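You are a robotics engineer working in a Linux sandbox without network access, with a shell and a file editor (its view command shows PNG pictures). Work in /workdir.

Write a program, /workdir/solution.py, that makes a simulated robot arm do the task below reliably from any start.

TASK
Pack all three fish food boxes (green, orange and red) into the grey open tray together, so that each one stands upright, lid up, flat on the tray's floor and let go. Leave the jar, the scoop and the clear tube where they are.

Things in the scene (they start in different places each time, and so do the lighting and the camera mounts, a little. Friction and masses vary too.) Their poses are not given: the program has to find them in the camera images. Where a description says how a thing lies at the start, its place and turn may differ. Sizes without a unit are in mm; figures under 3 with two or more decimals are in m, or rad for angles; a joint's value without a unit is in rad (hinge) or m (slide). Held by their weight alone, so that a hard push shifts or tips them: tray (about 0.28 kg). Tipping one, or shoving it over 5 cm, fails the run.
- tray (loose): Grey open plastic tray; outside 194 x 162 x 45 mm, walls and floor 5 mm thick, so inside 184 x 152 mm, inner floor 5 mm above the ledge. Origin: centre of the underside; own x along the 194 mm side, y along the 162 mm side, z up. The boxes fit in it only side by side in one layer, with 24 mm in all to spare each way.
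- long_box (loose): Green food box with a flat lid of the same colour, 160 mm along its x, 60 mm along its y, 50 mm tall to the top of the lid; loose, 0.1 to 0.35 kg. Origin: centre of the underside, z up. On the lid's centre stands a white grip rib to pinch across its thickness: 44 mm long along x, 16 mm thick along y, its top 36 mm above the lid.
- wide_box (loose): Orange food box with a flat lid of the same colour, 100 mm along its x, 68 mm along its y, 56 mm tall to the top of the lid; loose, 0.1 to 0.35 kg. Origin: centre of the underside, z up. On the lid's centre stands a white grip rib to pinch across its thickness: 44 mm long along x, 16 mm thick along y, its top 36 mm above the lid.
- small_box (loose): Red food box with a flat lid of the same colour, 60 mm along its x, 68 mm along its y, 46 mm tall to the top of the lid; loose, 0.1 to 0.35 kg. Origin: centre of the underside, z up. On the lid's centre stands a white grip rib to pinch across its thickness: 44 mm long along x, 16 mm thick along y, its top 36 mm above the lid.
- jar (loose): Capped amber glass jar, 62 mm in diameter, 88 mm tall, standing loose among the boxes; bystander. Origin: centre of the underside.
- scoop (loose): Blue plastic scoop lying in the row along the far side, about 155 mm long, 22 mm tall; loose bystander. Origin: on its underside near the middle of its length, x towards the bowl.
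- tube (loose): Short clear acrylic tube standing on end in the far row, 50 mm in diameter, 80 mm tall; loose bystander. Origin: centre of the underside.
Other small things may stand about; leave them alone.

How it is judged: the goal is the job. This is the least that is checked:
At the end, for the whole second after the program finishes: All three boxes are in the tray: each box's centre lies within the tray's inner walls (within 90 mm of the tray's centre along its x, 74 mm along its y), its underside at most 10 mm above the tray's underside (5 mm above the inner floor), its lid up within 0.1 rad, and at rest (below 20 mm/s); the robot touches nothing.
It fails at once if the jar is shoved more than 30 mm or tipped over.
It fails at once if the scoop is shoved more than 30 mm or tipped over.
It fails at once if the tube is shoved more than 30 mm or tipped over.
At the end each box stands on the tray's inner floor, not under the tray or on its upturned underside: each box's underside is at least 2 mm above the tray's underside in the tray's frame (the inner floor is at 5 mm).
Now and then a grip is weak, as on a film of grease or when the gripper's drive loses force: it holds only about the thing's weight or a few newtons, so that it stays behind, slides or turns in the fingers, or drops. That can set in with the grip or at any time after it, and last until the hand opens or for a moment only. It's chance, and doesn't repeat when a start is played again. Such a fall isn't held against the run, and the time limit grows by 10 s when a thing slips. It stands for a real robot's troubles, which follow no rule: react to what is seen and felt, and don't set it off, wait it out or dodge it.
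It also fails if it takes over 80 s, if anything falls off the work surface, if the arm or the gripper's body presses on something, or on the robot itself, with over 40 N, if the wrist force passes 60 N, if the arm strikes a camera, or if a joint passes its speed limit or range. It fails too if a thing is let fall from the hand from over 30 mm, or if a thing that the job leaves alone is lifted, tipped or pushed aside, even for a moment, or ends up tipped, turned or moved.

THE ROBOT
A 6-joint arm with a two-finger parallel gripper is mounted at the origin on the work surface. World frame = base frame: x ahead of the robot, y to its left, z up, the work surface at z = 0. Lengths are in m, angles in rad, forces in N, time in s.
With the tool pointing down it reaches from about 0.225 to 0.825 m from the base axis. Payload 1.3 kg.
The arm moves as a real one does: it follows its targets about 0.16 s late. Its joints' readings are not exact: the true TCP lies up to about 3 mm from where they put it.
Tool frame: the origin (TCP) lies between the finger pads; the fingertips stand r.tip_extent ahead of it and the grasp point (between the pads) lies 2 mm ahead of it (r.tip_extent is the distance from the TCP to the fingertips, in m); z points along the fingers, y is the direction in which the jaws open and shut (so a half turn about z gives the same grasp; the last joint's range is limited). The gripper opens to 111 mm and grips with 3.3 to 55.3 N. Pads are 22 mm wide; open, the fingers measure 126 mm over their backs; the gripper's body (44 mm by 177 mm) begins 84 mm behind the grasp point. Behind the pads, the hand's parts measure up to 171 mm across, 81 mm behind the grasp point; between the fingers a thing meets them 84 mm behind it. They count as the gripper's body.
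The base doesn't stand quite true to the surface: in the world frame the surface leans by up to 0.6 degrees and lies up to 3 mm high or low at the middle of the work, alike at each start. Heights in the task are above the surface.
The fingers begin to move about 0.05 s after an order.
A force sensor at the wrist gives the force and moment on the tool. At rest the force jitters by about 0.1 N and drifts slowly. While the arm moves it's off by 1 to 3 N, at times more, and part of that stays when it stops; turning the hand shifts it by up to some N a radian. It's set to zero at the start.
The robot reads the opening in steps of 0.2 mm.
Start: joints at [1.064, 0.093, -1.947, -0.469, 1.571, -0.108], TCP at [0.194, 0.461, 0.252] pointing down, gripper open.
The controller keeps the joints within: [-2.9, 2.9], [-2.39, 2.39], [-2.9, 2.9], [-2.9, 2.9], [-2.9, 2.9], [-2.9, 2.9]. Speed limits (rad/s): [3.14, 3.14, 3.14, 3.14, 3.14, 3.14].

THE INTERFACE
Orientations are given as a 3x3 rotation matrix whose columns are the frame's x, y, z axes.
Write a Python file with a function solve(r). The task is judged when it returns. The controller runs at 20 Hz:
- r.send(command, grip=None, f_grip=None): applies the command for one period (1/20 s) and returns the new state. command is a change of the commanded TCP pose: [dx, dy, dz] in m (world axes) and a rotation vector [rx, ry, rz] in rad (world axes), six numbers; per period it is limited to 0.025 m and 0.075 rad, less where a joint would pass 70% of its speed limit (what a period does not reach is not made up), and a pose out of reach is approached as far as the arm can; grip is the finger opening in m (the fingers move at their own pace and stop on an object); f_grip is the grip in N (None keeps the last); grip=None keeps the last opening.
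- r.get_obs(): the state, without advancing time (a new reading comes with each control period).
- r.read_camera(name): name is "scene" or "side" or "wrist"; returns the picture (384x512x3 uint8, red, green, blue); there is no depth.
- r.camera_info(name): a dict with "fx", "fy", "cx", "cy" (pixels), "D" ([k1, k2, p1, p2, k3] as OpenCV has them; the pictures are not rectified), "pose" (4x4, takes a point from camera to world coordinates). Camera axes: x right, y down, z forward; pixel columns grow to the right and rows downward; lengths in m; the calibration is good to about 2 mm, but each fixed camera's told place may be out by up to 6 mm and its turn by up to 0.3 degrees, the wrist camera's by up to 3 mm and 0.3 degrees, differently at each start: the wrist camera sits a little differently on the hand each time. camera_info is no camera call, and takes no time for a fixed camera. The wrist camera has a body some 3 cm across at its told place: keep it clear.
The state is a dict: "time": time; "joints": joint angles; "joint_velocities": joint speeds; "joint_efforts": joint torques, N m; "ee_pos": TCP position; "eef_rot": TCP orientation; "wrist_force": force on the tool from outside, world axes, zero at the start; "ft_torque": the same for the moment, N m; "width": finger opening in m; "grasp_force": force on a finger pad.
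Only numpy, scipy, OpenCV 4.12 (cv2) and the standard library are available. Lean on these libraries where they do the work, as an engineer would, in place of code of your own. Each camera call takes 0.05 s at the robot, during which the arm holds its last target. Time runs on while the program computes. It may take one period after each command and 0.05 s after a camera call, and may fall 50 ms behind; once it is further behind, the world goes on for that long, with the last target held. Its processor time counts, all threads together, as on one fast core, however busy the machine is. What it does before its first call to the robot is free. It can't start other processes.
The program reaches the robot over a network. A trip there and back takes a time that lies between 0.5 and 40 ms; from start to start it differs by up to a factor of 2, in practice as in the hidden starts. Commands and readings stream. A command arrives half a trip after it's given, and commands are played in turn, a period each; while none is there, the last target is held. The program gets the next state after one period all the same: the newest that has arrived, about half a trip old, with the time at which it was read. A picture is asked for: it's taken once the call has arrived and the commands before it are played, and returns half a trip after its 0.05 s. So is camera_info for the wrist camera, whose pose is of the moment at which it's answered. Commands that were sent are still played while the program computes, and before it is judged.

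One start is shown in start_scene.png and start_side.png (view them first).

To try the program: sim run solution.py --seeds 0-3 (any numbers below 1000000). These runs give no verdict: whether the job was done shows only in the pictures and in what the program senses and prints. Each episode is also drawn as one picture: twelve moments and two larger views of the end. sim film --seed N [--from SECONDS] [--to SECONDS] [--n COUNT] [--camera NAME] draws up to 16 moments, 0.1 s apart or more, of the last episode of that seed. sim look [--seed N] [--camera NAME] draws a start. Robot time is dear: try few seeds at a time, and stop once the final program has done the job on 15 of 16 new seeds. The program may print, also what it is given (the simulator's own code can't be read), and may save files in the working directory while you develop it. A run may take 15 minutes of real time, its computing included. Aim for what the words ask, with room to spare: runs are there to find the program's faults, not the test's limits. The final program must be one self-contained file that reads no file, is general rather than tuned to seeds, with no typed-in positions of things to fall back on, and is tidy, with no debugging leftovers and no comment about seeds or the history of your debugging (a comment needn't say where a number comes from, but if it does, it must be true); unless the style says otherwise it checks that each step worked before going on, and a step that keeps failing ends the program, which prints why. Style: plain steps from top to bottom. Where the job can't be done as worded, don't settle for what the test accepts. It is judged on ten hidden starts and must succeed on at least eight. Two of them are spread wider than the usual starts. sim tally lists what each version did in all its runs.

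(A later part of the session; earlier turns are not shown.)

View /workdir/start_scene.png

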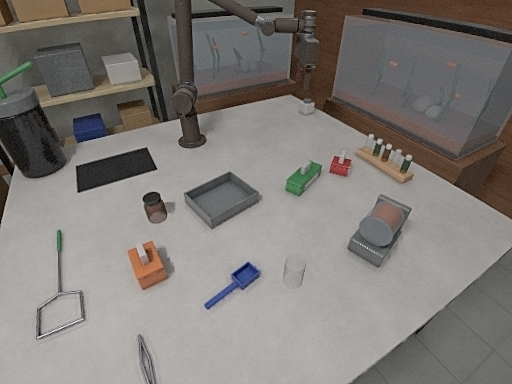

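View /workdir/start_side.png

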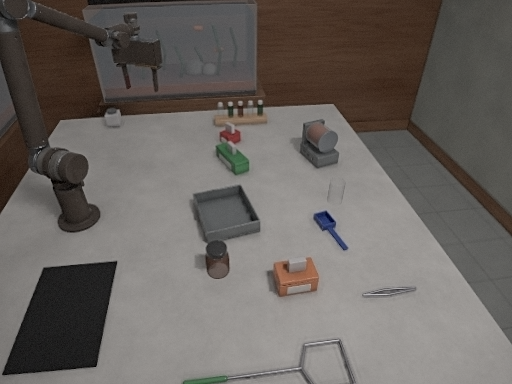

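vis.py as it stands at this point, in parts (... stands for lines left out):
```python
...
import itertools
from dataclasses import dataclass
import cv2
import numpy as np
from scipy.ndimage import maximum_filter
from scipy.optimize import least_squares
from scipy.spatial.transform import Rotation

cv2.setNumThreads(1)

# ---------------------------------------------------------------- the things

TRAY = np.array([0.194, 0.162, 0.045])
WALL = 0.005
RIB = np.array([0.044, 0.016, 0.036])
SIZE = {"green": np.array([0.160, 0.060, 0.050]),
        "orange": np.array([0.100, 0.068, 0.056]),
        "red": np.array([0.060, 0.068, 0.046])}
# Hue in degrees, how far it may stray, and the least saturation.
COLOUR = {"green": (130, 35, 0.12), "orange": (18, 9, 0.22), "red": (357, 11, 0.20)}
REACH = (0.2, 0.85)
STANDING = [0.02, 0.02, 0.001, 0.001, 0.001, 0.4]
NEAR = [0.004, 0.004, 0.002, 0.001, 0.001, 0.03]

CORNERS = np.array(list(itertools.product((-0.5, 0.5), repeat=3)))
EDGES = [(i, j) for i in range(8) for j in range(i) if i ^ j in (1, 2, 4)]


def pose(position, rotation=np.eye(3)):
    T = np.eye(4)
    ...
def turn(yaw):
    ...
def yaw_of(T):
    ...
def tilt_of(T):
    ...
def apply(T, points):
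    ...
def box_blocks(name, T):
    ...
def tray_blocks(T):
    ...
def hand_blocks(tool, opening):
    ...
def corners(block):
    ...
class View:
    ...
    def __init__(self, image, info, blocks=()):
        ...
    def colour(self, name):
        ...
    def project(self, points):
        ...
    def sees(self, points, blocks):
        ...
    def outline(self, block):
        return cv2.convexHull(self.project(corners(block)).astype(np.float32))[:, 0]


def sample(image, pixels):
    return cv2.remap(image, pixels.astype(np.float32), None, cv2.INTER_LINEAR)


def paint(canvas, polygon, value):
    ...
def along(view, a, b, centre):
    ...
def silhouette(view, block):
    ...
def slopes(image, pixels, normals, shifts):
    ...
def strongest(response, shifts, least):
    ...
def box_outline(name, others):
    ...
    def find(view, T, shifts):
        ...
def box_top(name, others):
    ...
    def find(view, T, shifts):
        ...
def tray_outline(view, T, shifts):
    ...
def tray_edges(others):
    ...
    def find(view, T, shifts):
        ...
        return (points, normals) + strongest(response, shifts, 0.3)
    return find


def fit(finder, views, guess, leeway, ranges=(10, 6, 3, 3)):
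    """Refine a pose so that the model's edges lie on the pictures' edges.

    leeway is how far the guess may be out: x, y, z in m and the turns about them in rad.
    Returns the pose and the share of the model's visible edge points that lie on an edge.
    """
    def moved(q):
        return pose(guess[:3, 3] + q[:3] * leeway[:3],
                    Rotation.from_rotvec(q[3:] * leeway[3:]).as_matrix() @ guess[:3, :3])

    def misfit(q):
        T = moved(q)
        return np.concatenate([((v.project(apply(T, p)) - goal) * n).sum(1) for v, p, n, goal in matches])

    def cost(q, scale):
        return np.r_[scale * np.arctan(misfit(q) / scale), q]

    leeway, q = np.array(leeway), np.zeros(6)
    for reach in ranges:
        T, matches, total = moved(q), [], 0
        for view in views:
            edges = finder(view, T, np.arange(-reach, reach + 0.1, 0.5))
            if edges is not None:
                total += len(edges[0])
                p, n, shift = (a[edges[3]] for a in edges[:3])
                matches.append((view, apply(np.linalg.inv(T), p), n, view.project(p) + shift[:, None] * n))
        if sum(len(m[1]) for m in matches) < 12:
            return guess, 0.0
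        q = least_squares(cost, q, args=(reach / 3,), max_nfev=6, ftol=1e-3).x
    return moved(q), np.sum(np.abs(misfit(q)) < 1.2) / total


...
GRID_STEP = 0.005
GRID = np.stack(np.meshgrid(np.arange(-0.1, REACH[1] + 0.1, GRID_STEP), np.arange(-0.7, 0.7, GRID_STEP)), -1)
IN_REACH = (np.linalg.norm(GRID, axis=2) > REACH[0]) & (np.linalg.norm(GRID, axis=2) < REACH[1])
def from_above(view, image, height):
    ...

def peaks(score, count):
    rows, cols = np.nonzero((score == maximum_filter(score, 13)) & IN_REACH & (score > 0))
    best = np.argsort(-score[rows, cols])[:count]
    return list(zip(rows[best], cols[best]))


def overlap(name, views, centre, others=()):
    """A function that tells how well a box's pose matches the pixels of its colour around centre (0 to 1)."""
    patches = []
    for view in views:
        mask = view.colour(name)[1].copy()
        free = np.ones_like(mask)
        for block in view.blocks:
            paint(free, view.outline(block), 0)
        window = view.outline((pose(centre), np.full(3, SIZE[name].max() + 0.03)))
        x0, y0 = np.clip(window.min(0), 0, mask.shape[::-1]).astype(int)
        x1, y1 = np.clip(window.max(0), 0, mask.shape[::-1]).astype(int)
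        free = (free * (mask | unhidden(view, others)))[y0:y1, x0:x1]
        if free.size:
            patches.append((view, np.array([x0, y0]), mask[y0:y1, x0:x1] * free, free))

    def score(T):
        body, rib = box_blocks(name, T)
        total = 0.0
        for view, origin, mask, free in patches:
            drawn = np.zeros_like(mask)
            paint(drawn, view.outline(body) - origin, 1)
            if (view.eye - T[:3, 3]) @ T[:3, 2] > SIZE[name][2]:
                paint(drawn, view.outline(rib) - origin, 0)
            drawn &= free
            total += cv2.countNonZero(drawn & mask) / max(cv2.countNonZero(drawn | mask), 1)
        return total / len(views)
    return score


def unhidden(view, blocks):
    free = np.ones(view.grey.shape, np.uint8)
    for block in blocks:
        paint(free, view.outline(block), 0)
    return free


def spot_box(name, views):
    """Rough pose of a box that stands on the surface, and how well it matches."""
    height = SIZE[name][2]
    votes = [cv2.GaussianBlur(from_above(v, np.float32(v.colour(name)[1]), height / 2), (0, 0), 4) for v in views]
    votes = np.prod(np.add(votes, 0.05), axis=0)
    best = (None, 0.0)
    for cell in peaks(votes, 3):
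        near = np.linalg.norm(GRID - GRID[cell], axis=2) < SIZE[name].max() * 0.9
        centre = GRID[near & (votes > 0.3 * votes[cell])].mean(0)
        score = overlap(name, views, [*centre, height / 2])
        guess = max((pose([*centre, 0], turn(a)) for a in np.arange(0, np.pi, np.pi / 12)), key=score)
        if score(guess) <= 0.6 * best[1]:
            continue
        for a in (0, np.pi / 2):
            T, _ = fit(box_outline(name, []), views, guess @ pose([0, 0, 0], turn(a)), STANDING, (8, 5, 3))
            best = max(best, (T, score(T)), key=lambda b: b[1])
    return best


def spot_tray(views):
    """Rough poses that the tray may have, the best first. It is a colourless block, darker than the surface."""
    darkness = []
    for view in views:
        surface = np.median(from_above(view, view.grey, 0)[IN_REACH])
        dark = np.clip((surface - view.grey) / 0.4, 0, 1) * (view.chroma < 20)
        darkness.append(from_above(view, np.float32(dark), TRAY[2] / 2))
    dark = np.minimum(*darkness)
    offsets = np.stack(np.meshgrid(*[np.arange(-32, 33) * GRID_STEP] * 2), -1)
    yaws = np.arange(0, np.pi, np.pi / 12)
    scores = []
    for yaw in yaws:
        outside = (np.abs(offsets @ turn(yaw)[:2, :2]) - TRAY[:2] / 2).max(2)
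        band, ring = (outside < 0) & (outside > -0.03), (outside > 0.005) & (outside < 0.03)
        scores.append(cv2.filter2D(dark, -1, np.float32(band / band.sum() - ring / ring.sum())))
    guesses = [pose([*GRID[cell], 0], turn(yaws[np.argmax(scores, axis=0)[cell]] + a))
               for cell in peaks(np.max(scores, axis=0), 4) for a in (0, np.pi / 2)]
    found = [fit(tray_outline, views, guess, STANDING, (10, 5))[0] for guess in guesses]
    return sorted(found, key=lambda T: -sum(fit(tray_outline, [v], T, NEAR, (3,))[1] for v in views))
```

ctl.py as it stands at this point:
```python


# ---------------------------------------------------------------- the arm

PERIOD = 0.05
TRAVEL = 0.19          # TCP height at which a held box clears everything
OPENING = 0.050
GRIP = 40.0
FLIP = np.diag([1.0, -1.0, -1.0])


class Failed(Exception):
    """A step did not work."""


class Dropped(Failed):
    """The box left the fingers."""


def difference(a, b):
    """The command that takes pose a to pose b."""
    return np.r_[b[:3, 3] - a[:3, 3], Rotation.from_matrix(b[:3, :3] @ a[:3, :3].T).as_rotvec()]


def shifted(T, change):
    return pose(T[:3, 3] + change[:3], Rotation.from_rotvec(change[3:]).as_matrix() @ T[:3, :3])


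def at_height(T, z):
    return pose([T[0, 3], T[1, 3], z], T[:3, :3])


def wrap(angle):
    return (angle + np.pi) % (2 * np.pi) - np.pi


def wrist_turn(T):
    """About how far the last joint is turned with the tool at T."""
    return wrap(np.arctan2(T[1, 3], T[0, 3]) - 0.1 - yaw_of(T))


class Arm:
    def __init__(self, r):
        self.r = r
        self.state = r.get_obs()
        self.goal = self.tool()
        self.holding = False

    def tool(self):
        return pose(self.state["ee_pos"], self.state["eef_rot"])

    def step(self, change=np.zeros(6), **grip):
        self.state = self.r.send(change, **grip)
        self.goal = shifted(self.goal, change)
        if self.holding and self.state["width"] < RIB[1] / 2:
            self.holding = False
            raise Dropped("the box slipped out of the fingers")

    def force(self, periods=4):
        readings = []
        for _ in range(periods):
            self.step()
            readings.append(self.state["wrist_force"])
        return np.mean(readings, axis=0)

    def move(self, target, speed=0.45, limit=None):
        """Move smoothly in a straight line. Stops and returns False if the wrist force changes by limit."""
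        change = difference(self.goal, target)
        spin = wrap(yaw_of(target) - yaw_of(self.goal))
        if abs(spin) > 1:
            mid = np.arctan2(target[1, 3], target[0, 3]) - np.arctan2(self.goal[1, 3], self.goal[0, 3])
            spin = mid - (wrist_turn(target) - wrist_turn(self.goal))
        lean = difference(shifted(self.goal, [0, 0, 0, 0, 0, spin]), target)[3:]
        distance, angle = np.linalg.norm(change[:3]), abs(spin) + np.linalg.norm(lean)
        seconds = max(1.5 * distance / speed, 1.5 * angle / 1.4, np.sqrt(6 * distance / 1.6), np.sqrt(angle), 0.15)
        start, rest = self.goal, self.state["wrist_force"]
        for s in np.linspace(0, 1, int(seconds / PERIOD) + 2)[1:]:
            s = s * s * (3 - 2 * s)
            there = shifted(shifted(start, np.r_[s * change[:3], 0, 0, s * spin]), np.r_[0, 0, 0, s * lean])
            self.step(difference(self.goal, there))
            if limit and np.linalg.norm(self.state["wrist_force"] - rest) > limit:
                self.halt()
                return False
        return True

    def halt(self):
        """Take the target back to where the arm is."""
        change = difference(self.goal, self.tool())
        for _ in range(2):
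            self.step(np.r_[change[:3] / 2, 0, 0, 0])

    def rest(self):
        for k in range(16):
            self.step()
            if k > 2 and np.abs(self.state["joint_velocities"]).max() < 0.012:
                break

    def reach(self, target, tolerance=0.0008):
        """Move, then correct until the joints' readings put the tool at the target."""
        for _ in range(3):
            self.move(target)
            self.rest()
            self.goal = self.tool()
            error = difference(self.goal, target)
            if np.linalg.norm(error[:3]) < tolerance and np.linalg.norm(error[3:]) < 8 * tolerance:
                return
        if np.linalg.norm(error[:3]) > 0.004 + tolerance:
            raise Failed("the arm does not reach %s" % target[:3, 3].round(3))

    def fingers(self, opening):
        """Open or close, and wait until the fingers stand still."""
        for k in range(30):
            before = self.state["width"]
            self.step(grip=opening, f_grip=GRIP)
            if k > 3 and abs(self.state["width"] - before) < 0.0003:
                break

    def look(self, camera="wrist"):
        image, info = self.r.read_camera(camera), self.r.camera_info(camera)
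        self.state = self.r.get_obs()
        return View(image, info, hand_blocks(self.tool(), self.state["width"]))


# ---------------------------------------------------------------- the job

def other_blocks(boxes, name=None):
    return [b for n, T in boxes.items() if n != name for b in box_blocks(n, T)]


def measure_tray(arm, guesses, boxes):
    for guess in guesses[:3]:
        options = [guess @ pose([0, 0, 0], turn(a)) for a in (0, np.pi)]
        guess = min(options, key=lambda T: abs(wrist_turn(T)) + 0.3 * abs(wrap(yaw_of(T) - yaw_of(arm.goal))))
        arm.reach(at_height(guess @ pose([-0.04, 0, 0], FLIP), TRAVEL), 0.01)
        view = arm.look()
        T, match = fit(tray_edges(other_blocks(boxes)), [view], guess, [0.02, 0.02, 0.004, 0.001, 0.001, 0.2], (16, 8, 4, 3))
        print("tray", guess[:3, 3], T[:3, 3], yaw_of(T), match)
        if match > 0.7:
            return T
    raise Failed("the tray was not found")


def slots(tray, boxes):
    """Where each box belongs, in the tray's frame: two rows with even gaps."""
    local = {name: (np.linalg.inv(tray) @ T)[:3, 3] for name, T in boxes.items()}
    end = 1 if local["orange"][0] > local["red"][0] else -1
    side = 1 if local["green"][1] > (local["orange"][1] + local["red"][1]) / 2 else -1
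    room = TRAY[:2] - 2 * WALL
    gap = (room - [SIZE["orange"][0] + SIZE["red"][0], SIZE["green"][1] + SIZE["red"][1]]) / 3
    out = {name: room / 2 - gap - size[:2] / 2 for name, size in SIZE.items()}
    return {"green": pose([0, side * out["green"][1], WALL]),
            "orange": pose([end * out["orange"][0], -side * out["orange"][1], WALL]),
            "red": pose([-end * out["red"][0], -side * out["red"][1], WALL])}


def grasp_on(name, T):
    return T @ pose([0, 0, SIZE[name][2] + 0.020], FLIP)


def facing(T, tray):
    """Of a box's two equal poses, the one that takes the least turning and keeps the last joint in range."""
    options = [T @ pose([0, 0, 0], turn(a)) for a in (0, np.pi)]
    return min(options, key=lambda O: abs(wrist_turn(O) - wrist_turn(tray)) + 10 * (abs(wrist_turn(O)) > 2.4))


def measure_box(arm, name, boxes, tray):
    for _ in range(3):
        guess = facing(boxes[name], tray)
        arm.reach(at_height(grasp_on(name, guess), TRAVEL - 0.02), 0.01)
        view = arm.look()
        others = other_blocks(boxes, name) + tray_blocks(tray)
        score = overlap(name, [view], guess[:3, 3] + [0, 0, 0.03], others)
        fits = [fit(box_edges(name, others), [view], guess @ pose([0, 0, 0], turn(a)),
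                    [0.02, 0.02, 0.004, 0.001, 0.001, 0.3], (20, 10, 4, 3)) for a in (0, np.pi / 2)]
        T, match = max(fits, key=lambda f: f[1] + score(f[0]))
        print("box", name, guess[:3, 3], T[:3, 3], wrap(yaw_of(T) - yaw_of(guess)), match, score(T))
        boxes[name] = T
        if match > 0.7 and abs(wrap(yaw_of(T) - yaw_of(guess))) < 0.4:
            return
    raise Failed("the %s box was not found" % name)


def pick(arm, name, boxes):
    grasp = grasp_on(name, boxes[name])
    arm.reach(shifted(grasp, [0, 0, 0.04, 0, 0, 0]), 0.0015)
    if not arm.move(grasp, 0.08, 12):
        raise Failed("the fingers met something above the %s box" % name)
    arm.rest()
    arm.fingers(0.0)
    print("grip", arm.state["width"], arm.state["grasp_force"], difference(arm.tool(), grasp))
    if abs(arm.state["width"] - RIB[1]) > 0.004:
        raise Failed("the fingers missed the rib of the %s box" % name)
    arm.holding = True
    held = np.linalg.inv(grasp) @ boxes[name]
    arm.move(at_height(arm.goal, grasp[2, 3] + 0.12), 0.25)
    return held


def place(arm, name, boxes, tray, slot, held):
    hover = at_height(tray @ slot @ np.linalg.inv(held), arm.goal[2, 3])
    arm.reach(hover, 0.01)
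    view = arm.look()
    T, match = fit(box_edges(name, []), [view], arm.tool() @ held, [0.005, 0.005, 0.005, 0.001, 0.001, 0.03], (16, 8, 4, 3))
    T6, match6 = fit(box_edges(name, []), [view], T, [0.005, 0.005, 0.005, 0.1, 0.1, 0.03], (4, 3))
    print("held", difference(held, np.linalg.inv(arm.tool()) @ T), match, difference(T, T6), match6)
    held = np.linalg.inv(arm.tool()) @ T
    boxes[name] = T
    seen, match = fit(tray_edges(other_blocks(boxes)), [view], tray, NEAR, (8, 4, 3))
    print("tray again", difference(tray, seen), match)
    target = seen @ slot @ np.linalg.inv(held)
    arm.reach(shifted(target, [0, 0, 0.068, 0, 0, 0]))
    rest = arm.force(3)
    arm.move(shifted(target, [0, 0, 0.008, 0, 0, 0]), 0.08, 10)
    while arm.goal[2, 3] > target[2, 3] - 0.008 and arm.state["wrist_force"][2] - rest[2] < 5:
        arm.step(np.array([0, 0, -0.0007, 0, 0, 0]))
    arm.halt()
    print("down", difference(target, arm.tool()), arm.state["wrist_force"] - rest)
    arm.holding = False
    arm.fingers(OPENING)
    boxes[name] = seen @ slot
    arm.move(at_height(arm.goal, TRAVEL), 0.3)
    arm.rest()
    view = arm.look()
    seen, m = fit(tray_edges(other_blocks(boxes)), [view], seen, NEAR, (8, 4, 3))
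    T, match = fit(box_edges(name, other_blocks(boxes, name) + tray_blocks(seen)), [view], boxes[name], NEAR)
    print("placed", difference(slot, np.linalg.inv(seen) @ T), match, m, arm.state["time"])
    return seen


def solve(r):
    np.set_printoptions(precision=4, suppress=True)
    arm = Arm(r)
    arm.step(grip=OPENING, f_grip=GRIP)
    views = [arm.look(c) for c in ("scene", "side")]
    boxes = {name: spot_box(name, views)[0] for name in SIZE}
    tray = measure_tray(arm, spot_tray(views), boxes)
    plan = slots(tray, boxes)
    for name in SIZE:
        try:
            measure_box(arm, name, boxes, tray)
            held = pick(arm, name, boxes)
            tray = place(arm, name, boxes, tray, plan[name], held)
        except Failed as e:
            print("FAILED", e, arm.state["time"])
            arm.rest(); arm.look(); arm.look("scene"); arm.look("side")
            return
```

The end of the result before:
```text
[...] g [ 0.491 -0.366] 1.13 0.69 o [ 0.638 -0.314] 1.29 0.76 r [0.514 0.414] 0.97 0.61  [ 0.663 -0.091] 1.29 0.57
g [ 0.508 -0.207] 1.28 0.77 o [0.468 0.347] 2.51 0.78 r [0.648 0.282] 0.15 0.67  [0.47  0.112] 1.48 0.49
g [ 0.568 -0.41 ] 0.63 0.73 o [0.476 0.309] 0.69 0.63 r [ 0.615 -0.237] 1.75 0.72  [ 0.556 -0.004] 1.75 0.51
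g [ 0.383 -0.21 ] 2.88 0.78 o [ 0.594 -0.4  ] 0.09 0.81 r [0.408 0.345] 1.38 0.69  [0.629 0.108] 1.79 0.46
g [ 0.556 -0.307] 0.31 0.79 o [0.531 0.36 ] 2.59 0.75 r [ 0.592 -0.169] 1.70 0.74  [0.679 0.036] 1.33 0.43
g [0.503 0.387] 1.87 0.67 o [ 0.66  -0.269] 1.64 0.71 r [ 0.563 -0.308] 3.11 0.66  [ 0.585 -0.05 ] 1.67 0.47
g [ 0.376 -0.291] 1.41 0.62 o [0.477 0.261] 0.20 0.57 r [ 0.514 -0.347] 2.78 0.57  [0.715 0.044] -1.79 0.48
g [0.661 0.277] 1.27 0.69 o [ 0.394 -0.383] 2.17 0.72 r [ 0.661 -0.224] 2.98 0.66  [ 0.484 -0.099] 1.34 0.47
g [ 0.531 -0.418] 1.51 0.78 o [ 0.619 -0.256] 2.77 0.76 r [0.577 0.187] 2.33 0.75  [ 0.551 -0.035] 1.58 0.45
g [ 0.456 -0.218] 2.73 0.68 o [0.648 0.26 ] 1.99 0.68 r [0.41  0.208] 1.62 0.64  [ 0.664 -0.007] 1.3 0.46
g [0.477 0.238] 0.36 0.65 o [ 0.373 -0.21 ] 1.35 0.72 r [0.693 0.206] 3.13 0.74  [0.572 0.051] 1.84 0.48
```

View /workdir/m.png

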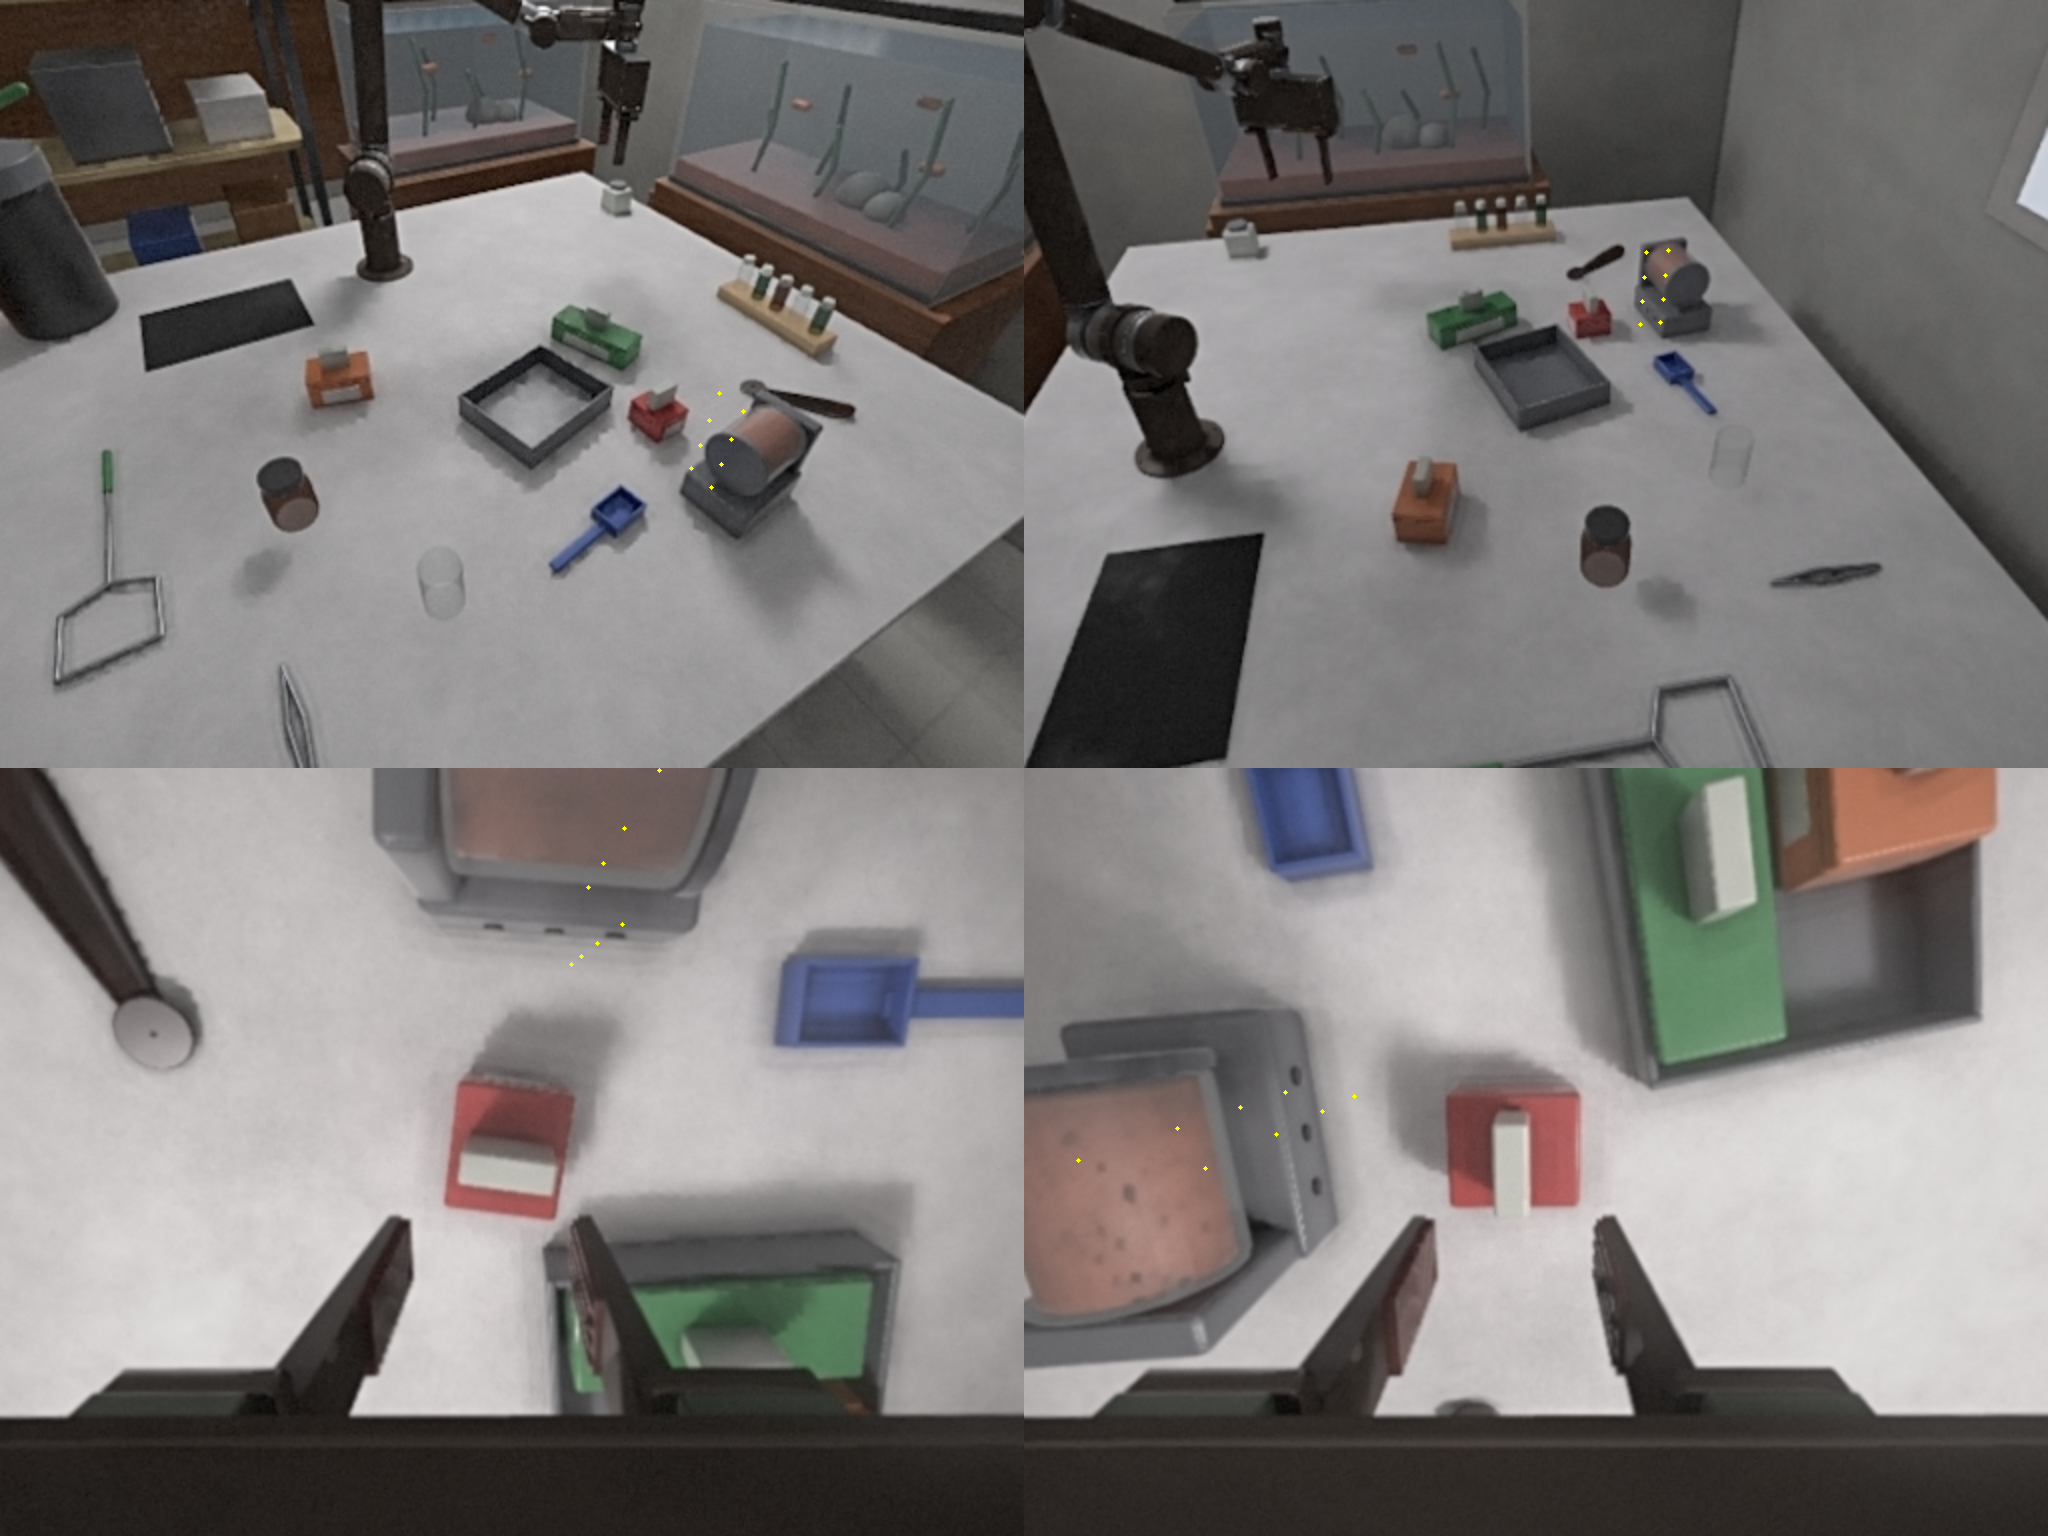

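```bash
cd /workdir; python3 - <<'E'
s=open('vis.py').read()
# shared helper for hidden areas
a=s.index('def overlap'); b=s.index('def spot_box')
s=s[:a]+'''def overlap(name, views, centre, others=()):
    """A function that tells how well a box's pose matches the pixels of its colour around centre (0 to 1)."""
    patches = []
    for view in views:
        mask = view.colour(name)[1]
        free = view.uncovered(view.blocks) & (mask | view.uncovered(others))
        window = view.outline((pose(centre), np.full(3, SIZE[name].max() + 0.03)))
        x0, y0 = np.clip(window.min(0), 0, mask.shape[::-1]).astype(int)
        x1, y1 = np.clip(window.max(0), 0, mask.shape[::-1]).astype(int)
        if x1 > x0 and y1 > y0:
            patches.append((view, np.array([x0, y0]), (mask & free)[y0:y1, x0:x1], free[y0:y1, x0:x1]))

    def score(T):
        body, rib = box_blocks(name, T)
        total = 0.0
        for view, origin, mask, free in patches:
            drawn = np.zeros_like(mask)
            paint(drawn, view.outline(body) - origin, 1)
            if (view.eye - T[:3, 3]) @ T[:3, 2] > SIZE[name][2]:
                paint(drawn, view.outline(rib) - origin, 0)
            drawn &= free
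            total += cv2.countNonZero(drawn & mask) / max(cv2.countNonZero(drawn | mask), 1)
        return total / len(views)
    return score


'''+s[b:]
s=s.replace('''astype(np.float32))[:, 0]
''','''astype(np.float32))[:, 0]

    def uncovered(self, blocks):
        free = np.ones(self.grey.shape, np.uint8)
        for block in blocks:
            paint(free, self.outline(block), 0)
        return free
''')
s=s.replace('''    votes = [cv2.GaussianBlur(from_above(v, np.float32(v.colour(name)[1]), height / 2), (0, 0), 4) for v in views]
    votes = np.prod(np.add(votes, 0.05), axis=0)
''','''    votes = 1.0
    for view in views:
        vote = from_above(view, np.float32(view.colour(name)[1]), height / 2)
        hidden = 1 - from_above(view, np.float32(view.uncovered(view.blocks)), height / 2)
        votes = votes * cv2.GaussianBlur(np.maximum(vote, 0.2 * hidden) + 0.05, (0, 0), 4)
''')
s=s.replace('''def spot_tray(''','''def search_box(name, close, far, around, others):
    """Pose of a box that may lie any way round, from the blob of its colour in the close view."""
    mask = cv2.morphologyEx(close.colour(name)[1] & close.uncovered(close.blocks), cv2.MORPH_OPEN, np.ones((3, 3)))
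    count, labels, stats, centres = cv2.connectedComponentsWithStats(cv2.dilate(mask, np.ones((9, 9))))
    if count < 2:
        return None
    away = np.linalg.norm(centres - close.project(around), axis=1)
    blob = 1 + np.argmax((stats[:, cv2.CC_STAT_AREA] / (1 + (away / 100) ** 2))[1:])
    seen = cv2.moments(cv2.convexHull(cv2.findNonZero(mask * (labels == blob))))
    if seen["m00"] < 300:
        return None
    ray = np.linalg.solve(close.P[:, :3], [seen["m10"], seen["m01"], seen["m00"]])
    ray *= (SIZE[name][2] / 2 - close.eye[2]) / ray[2]

    def on_ray(rotation):
        """The pose with this rotation whose outline has the blob's place and size."""
        area = cv2.contourArea(close.outline((pose(close.eye + ray, rotation), SIZE[name])))
        centre = close.eye + ray * np.clip(np.sqrt(area / seen["m00"]), 0.75, 1.0)
        return pose(centre, rotation) @ pose([0, 0, -SIZE[name][2] / 2])

    step = np.pi / 10
    angles = [(heading, tilt, spin - heading) for tilt in np.arange(6) * step
              for heading in np.linspace(0, 2 * np.pi, int(20 * np.sin(tilt)) + 1, endpoint=False)
              for spin in np.arange(10) * step]
    near, distant = (overlap(name, views, close.eye + ray, others) for views in ([close], far))

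    def score(T):
        return near(T) + 0.6 * distant(T)

    guesses = sorted(map(on_ray, Rotation.from_euler("ZYZ", angles).as_matrix()), key=near)[-80:]
    fits = [fit(box_outline(name, []), [close], T, LOOSE, (10, 5, 3))[0] for T in sorted(guesses, key=score)[-14:]]
    return max(fits, key=score)


def spot_tray(''')
s=s.replace('''STANDING = [0.02, 0.02, 0.001, 0.001, 0.001, 0.4]
NEAR = [0.004, 0.004, 0.002, 0.001, 0.001, 0.03]
''','''
# How far a guessed pose may be out: x, y, z in m and the turns about them in rad.
STANDING = [0.02, 0.02, 0.001, 0.001, 0.001, 0.4]
LEVEL = [0.02, 0.02, 0.004, 0.001, 0.001, 0.3]
NEAR = [0.004, 0.004, 0.0005, 0.001, 0.001, 0.03]
LOOSE = [0.01, 0.01, 0.01, 0.15, 0.15, 0.15]
''').replace('''    leeway is how far the guess may be out: x, y, z in m and the turns about them in rad.
''','''    leeway is how far the guess may be out; ranges says how many pixels away each round seeks the edges.
''')
open('vis.py','w').write(s)

s=open('ctl.py').read()
a=s.index('    def halt(self)')
s=s[:a]+'''    def halt(self):
        """Take the target back to where the arm is."""
        change = difference(self.goal, self.tool())
        for _ in range(2):
            self.step(np.r_[change[:3] / 2, 0, 0, 0])

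    def rest(self):
        for k in range(14):
            self.step()
            if k > 2 and np.abs(self.state["joint_velocities"]).max() < 0.025:
                break

    def reach(self, target, tolerance=0.01):
        """Move, then correct until the joints' readings put the tool at the target."""
        for _ in range(3):
            self.move(target)
            self.rest()
            for _ in range(8):
                error = difference(self.tool(), target)
                if np.linalg.norm(error[:2]) < tolerance and np.linalg.norm(error[2:]) < 0.01 + 5 * tolerance:
                    return
                self.step()
            self.goal = self.tool()
        if np.linalg.norm(error[:3]) > 0.003 + tolerance:
            raise Failed("the arm does not reach %s" % target[:3, 3].round(3))

    def lower(self, depth):
        """Go down slowly by at most depth. Stops and returns True when the load comes to rest on something."""
        end, hanging = self.goal[2, 3] - depth, self.hanging
        while self.goal[2, 3] > end:
            self.step(np.array([0, 0, -0.001, 0, 0, 0]))
            if self.state["wrist_force"][2] - hanging > 5:
                self.halt()
                return True
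        return False

    def fingers(self, opening):
        """Open or close, and wait until the fingers stand still."""
        for k in range(30):
            before = self.state["width"]
            self.step(grip=opening, f_grip=GRIP)
            if k > 3 and abs(self.state["width"] - before) < 0.0005:
                break

    def look(self, camera="wrist"):
        image, info = self.r.read_camera(camera), self.r.camera_info(camera)
        self.state = self.r.get_obs()
        return View(image, info, hand_blocks(self.tool(), self.state["width"]))


# ---------------------------------------------------------------- what is known of the scene

class Scene:
    """The poses of the tray and the boxes, and each box's slot in the tray."""

    def __init__(self, tray, boxes):
        self.tray, self.boxes = tray, boxes
        local = {name: self.in_tray(name)[:3, 3] for name in boxes}
        end = 1 if local["orange"][0] > local["red"][0] else -1
        side = 1 if local["green"][1] > (local["orange"][1] + local["red"][1]) / 2 else -1
        gap = (ROOM - [SIZE["orange"][0] + SIZE["red"][0], SIZE["green"][1] + SIZE["red"][1]]) / 3
        out = {name: ROOM / 2 - gap - size[:2] / 2 for name, size in SIZE.items()}
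        self.slots = {"green": pose([0, side * out["green"][1], WALL]),
                      "orange": pose([end * out["orange"][0], -side * out["orange"][1], WALL]),
                      "red": pose([-end * out["red"][0], -side * out["red"][1], WALL])}
        self.unsure = set(boxes)

    def in_tray(self, name):
        return np.linalg.inv(self.tray) @ self.boxes[name]

    def blocks(self, name=None):
        """Everything that may hide the named box, or the tray if none is named."""
        return other_blocks(self.boxes, name) + (tray_blocks(self.tray) if name else [])

    def at_tray(self, name):
        return np.all(np.abs(self.in_tray(name)[:2, 3]) < TRAY[:2] / 2 + 0.02)

    def seated(self, name):
        """Whether the box has been seen to stand upright on the tray's floor."""
        T = self.in_tray(name)
        return (name not in self.unsure and tilt_of(T) < 0.08 and abs(T[2, 3] - WALL) < 0.012
                and np.all(np.abs(footprint(T, SIZE[name])) < ROOM / 2 + 0.005))

    def in_the_way(self, name):
        """Whether the box leaves too little room in the slot of a box that is still to come."""
        mine = footprint(self.in_tray(name), SIZE[name])
        return any(cv2.intersectConvexConvex(1e3 * mine, 1e3 * footprint(self.slots[n], SIZE[n] + 0.006))[0] > 0
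                   for n in SIZE if n != name and not self.seated(n))

    def to_do(self):
        """The boxes still to be packed; first those at the tray, and of them the highest."""
        names = [n for n in SIZE if not self.seated(n) or self.in_the_way(n)]
        return sorted(names, key=lambda n: -self.at_tray(n) * (1 + self.boxes[n][2, 3]))


def other_blocks(boxes, name=None):
    return [b for n, T in boxes.items() if n != name for b in box_blocks(n, T)]


def footprint(T, size):
    return np.float32(apply(T, CORNERS[[0, 2, 6, 4]] * [*size[:2], 0])[:, :2])


def fit_lid(name, view, guesses, others, ranges):
    """The best fit of a box seen from above, level unless it clearly leans, and how well it matches."""
    finder = box_top(name, others)
    T, match = max((fit(finder, [view], guess, LEVEL, ranges) for guess in guesses), key=lambda f: f[1])
    leaning, better = fit(finder, [view], T, LOOSE, (6, 4, 3))
    if tilt_of(leaning) > 0.08 and better > match + 0.1:
        return leaning, better
    return T, match


# ---------------------------------------------------------------- the steps

def grasp_on(name, T):
    """The tool's pose for pinching the rib, fingertips 11 mm above the lid."""
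    return T @ pose([0, 0, SIZE[name][2] + 0.025], FLIP)


def above(T, height):
    """The tool pointing down over T, turned as T is."""
    return pose([T[0, 3], T[1, 3], height], turn(yaw_of(T)) @ FLIP)


def facing(T, other):
    """Of a thing's two equal poses, the one turned most like the other that keeps the last joint in range."""
    options = [T @ pose([0, 0, 0], turn(a)) for a in (0, np.pi)]
    return min(options, key=lambda O: abs(wrist_turn(O) - wrist_turn(other)) + 10 * (abs(wrist_turn(O)) > 2.3))


def find_tray(arm, guesses, boxes):
    """Look at the tray from above. The hand is turned as for packing, so the camera's error cancels later."""
    for guess in guesses[:3]:
        guess = facing(guess, arm.goal)
        arm.reach(above(guess @ pose([-0.04, 0, 0]), TRAVEL))
        view = arm.look()
        fits = [fit(tray_edges(other_blocks(boxes)), [view], guess @ pose([0, 0, 0], turn(a)), LEVEL, (18, 8, 4, 3))
                for a in (0, np.pi / 2)]
        T, match = max(fits, key=lambda f: f[1])
        print("tray", guess[:3, 3], T[:3, 3], yaw_of(T), [f[1] for f in fits])  #DBG
        if match > 0.7:
            return T
    raise Failed("the tray was not found")


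def find_box(arm, scene, name):
    """Look at a box from above, with the hand turned as for grasping it."""
    for _ in range(4):
        guess = facing(scene.boxes[name], scene.tray)
        arm.reach(above(grasp_on(name, guess), TRAVEL))
        view, others = arm.look(), scene.blocks(name)
        centre = box_blocks(name, guess)[0][0][:3, 3]
        score = overlap(name, [view], centre, others)
        T, match = fit_lid(name, view, [guess, guess @ pose([0, 0, 0], turn(np.pi / 2))], others, (18, 9, 4, 3))
        print("box", name, guess[:3, 3], T[:3, 3], wrap(yaw_of(T) - yaw_of(guess)), tilt_of(T), match, score(T))  #DBG
        if match < 0.7 or score(T) < 0.75:
            T = search_box(name, view, [arm.look("scene"), arm.look("side")], centre, others)
            if T is None:
                break
            T, match = fit(box_top(name, []), [view], T, LOOSE, (8, 4, 3))
            print("searched", T[:3, 3], T[:3, 2], yaw_of(T), match, score(T))  #DBG
        scene.boxes[name] = T
        off = difference(above(grasp_on(name, facing(T, scene.tray)), TRAVEL), arm.goal)
        if match > 0.65 and np.linalg.norm(off[:3]) < 0.03 and abs(off[5]) < 0.4:
            scene.boxes[name] = facing(T, scene.tray)
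            scene.unsure.discard(name)
            return
    raise Failed("the %s box was not found" % name)


def pick(arm, scene, name):
    """Pinch the rib and lift the box clear. Returns the box's pose in the tool's frame."""
    box = scene.boxes[name]
    grasp = grasp_on(name, box)
    arm.reach(grasp @ pose([0, 0, -0.04]), 0.004)
    if not arm.move(grasp, 0.10, 12):
        raise Failed("the fingers met something above the %s box" % name)
    arm.rest()
    held = np.linalg.inv(arm.tool()) @ box
    scene.unsure.add(name)
    arm.fingers(0.0)
    print("grip", arm.state["width"], arm.state["grasp_force"], difference(arm.tool(), grasp), arm.state["time"])  #DBG
    if abs(arm.state["width"] - RIB[1]) > 0.004:
        raise Failed("the fingers missed the rib of the %s box" % name)
    arm.holding = True
    arm.move(shifted(arm.goal, [0, 0, CLEAR - corners(box_blocks(name, box)[0])[:, 2].min(), 0, 0, 0]), 0.22)
    return pose([held[0, 3], 0, held[2, 3]], FLIP)


def see_held(arm, name, held):
    """Measure how the box sits in the fingers. Returns its pose in the tool's frame, and the picture."""
    view, tool = arm.look(), arm.tool()
    T, match = fit_lid(name, view, [tool @ held], [], (6, 4, 3))
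    if match < 0.8:
        guesses = [tool @ held @ pose([x, 0, -z]) for x in (-0.004, 0.004) for z in (0, 0.008, 0.016)]
        T, match = max((T, match), fit_lid(name, view, guesses, [], (10, 5, 3)), key=lambda f: f[1])
    print("held", difference(held, np.linalg.inv(tool) @ T), match)  #DBG
    return (np.linalg.inv(tool) @ T if match > 0.55 else held), view


def see_tray(scene, view):
    T, match = fit(tray_edges(scene.blocks()), [view], scene.tray, NEAR, (8, 4, 3))
    print("tray again", difference(scene.tray, T), match)  #DBG
    if match > 0.6:
        scene.tray = T


def place(arm, scene, name, held):
    """Carry the box over its slot, lower it until it stands on the floor, and let go."""
    for _ in range(3):
        arm.reach(at_height(scene.tray @ scene.slots[name], CLEAR) @ np.linalg.inv(held))
        held, view = see_held(arm, name, held)
        scene.boxes[name] = arm.tool() @ held
        see_tray(scene, view)
        target = scene.tray @ scene.slots[name] @ np.linalg.inv(held)
        arm.reach(shifted(target, [0, 0, 0.068, 0, 0, 0]), 0.0012)
        arm.hanging = arm.force(2)[2]
        touched = not arm.move(shifted(target, [0, 0, 0.010, 0, 0, 0]), 0.09, 10) or arm.lower(0.022)
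        print("down", touched, difference(target, arm.tool()), arm.state["wrist_force"], arm.state["grasp_force"])  #DBG
        if arm.tool()[2, 3] - target[2, 3] > 0.012:
            held, _ = see_held(arm, name, held)
        scene.boxes[name] = arm.tool() @ held
        if scene.in_tray(name)[2, 3] < WALL + 0.012:
            arm.holding = False
            arm.fingers(OPENING)
            arm.move(at_height(arm.goal, TRAVEL), 0.3)
            return
        arm.move(shifted(target, [0, 0, CLEAR, 0, 0, 0]), 0.15)
    raise Failed("the %s box does not go down into its slot" % name)


def inspect(arm, scene):
    """From above the tray, measure the tray and the boxes at it."""
    arm.rest()
    view = arm.look()
    see_tray(scene, view)
    for name in filter(scene.at_tray, SIZE):
        T, match = fit_lid(name, view, [scene.boxes[name]], scene.blocks(name), (8, 4, 3))
        if match > 0.7:
            scene.boxes[name] = T
            scene.unsure.discard(name)
        else:
            scene.unsure.add(name)
        print("  in tray", name, difference(scene.slots[name], scene.in_tray(name)), match, arm.state["time"])  #DBG


def recover(arm, scene, name):
    """With empty fingers, go up and find out where the box is now."""
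    arm.halt()
    arm.fingers(OPENING)
    arm.reach(above(arm.goal, TRAVEL + 0.04))
    T, match = spot_box(name, [arm.look(camera) for camera in ("scene", "side", "wrist")])
    print("recover", T[:3, 3], match)  #DBG
    scene.unsure.add(name)
    if T is not None:
        scene.boxes[name] = T


def pack(arm):
    arm.step(grip=OPENING, f_grip=GRIP)
    views = [arm.look("scene"), arm.look("side")]
    boxes = {name: spot_box(name, views)[0] for name in SIZE}
    if any(T is None for T in boxes.values()):
        raise Failed("not all three boxes can be seen")
    scene = Scene(find_tray(arm, spot_tray(views), boxes), boxes)

    tries = dict.fromkeys(SIZE, 0)
    while scene.to_do():
        name = scene.to_do()[0]
        tries[name] += 1
        if tries[name] > TRIES:
            raise Failed("the %s box is still not packed after %d tries" % (name, TRIES))
        try:
            find_box(arm, scene, name)
            if name in scene.to_do():
                held = pick(arm, scene, name)
                place(arm, scene, name, held)
                inspect(arm, scene)
        except Failed as trouble:
            if arm.holding:
                raise
            print("%.1f s, %s box: %s" % (arm.state["time"], name, trouble))
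            recover(arm, scene, name)


def solve(r):
    np.set_printoptions(precision=4, suppress=True, linewidth=200)  #DBG
    try:
        pack(Arm(r))
        print("All three boxes stand in the tray.")
    except Failed as trouble:
        print("Gave up:", trouble)
'''
s=s.replace('''TRAVEL = 0.19          # TCP height at which a held box clears everything
''','''TRAVEL = 0.18          # height of the TCP for looking and for moving with empty fingers
CLEAR = 0.12           # height of a carried box's underside: above the ribs, the jar and the tube
TRIES = 5
''').replace('''        self.goal = self.tool()
        self.holding = False
''','''        self.goal = self.tool()
        self.holding = False
        self.hanging = 0.0
''')
open('ctl.py','w').write(s)
s=open('vis.py').read().replace("WALL = 0.005\n","WALL = 0.005\nROOM = TRAY[:2] - 2 * WALL\n");open('vis.py','w').write(s)
s=open('wrap.py').read().replace("print(f)","print(f, 'weak:', [(round(o['time'],2),round(o['grasp_force'])) for c,k,o in q.log if 1<o['grasp_force']<30 and o['width']<.0165][::6])");open('wrap.py','w').write(s)
E
cat vis.py ctl.py wrap.py > dev.py; sim run dev.py --seeds 0-3
```

```text
seed 0: stopped at 3.43 s: the program stopped with an error, or used up its computing time (3.43 s, 0.33 s of it while the program computed)
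  peaks (forces smoothed over 0.04 s; joint_speed as a share of its limit): {'wrist_N': 1.36, 'joint_speed': 0.33}
  printed:
    Traceback (most recent call last):
      File "/workdir/dev.py", line 800, in solve
        try: _solve(q)
             ~~~~~~^^^
      File "/workdir/dev.py", line 782, in solve
        pack(Arm(r))
        ~~~~^^^^^^^^
      File "/workdir/dev.py", line 761, in pack
        while scene.to_do():
              ~~~~~~~~~~~^^
      File "/workdir/dev.py", line 585, in to_do
        return sorted(names, key=lambda n: -self.at_tray(n) * (1 + self.boxes[n][2, 3]))
      File "/workdir/dev.py", line 585, in <lambda>
        return sorted(names, key=lambda n: -self.at_tray(n) * (1 + self.boxes[n][2, 3]))
                                           ^^^^^^^^^^^^^^^^
    TypeError: The numpy boolean negative, the `-` operator, is not supported, use the `~` operator or the logical_not function instead.
    tray [ 0.6633 -0.0907 -0.0011] [ 0.6703 -0.0913 -0.0071] 1.2814017465332501 [np.float64(1.0), np.float64(0.49411764705882355)]
    data/run_43911.pkl weak: []
seed 1: stopped at 3.58 s: the program stopped with an error, or used up its computing time (3.58 s, 0.33 s of it while the program computed)
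  peaks (forces smoothed over 0.04 s; joint_speed as a share of its limit): {'wrist_N': 1.16, 'joint_speed': 0.25}
  printed:
    Traceback (most recent call last):
      File "/workdir/dev.py", line 800, in solve
        try: _solve(q)
             ~~~~~~^^^
      File "/workdir/dev.py", line 782, in solve
        pack(Arm(r))
        ~~~~^^^^^^^^
      File "/workdir/dev.py", line 761, in pack
        while scene.to_do():
              ~~~~~~~~~~~^^
      File "/workdir/dev.py", line 585, in to_do
        return sorted(names, key=lambda n: -self.at_tray(n) * (1 + self.boxes[n][2, 3]))
      File "/workdir/dev.py", line 585, in <lambda>
        return sorted(names, key=lambda n: -self.at_tray(n) * (1 + self.boxes[n][2, 3]))
                                           ^^^^^^^^^^^^^^^^
    TypeError: The numpy boolean negative, the `-` operator, is not supported, use the `~` operator or the logical_not function instead.
    tray [ 0.5718  0.0508 -0.0026] [ 0.5722  0.0576 -0.0063] -1.2987383945387632 [np.float64(1.0), np.float64(0.7291666666666666)]
    data/run_66129.pkl weak: []
seed 2: stopped at 3.08 s: the program stopped with an error, or used up its computing time (3.08 s, 0.28 s of it while the program computed)
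  peaks (forces smoothed over 0.04 s; joint_speed as a share of its limit): {'wrist_N': 1.45, 'joint_speed': 0.41}
  printed:
    Traceback (most recent call last):
      File "/workdir/dev.py", line 800, in solve
        try: _solve(q)
             ~~~~~~^^^
      File "/workdir/dev.py", line 782, in solve
        pack(Arm(r))
        ~~~~^^^^^^^^
      File "/workdir/dev.py", line 761, in pack
        while scene.to_do():
              ~~~~~~~~~~~^^
      File "/workdir/dev.py", line 585, in to_do
        return sorted(names, key=lambda n: -self.at_tray(n) * (1 + self.boxes[n][2, 3]))
      File "/workdir/dev.py", line 585, in <lambda>
        return sorted(names, key=lambda n: -self.at_tray(n) * (1 + self.boxes[n][2, 3]))
                                           ^^^^^^^^^^^^^^^^
    TypeError: The numpy boolean negative, the `-` operator, is not supported, use the `~` operator or the logical_not function instead.
    tray [ 0.4837 -0.0985  0.0007] [ 0.4823 -0.1047  0.0012] 1.3241306472915013 [np.float64(1.0), np.float64(0.75)]
    data/run_44373.pkl weak: []
seed 3: stopped at 3.66 s: the program stopped with an error, or used up its computing time (3.66 s, 0.26 s of it while the program computed)
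  peaks (forces smoothed over 0.04 s; joint_speed as a share of its limit): {'wrist_N': 1.19, 'joint_speed': 0.26}
  printed:
    Traceback (most recent call last):
      File "/workdir/dev.py", line 800, in solve
        try: _solve(q)
             ~~~~~~^^^
      File "/workdir/dev.py", line 782, in solve
        pack(Arm(r))
        ~~~~^^^^^^^^
      File "/workdir/dev.py", line 761, in pack
        while scene.to_do():
              ~~~~~~~~~~~^^
      File "/workdir/dev.py", line 585, in to_do
        return sorted(names, key=lambda n: -self.at_tray(n) * (1 + self.boxes[n][2, 3]))
      File "/workdir/dev.py", line 585, in <lambda>
        return sorted(names, key=lambda n: -self.at_tray(n) * (1 + self.boxes[n][2, 3]))
                                           ^^^^^^^^^^^^^^^^
    TypeError: The numpy boolean negative, the `-` operator, is not supported, use the `~` operator or the logical_not function instead.
    tray [ 0.5735  0.0041 -0.0021] [ 0.5805  0.0106 -0.0058] -1.5241001346690906 [np.float64(1.0), np.float64(0.6458333333333334)]
    data/run_1241.pkl weak: []
seed 0 drawn, picture: /workdir/pics/film_32_0.png
seed 1 drawn, picture: /workdir/pics/film_32_1.png
seed 2 drawn, picture: /workdir/pics/film_32_2.png
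seed 3 drawn, picture: /workdir/pics/film_32_3.png
4 run
```

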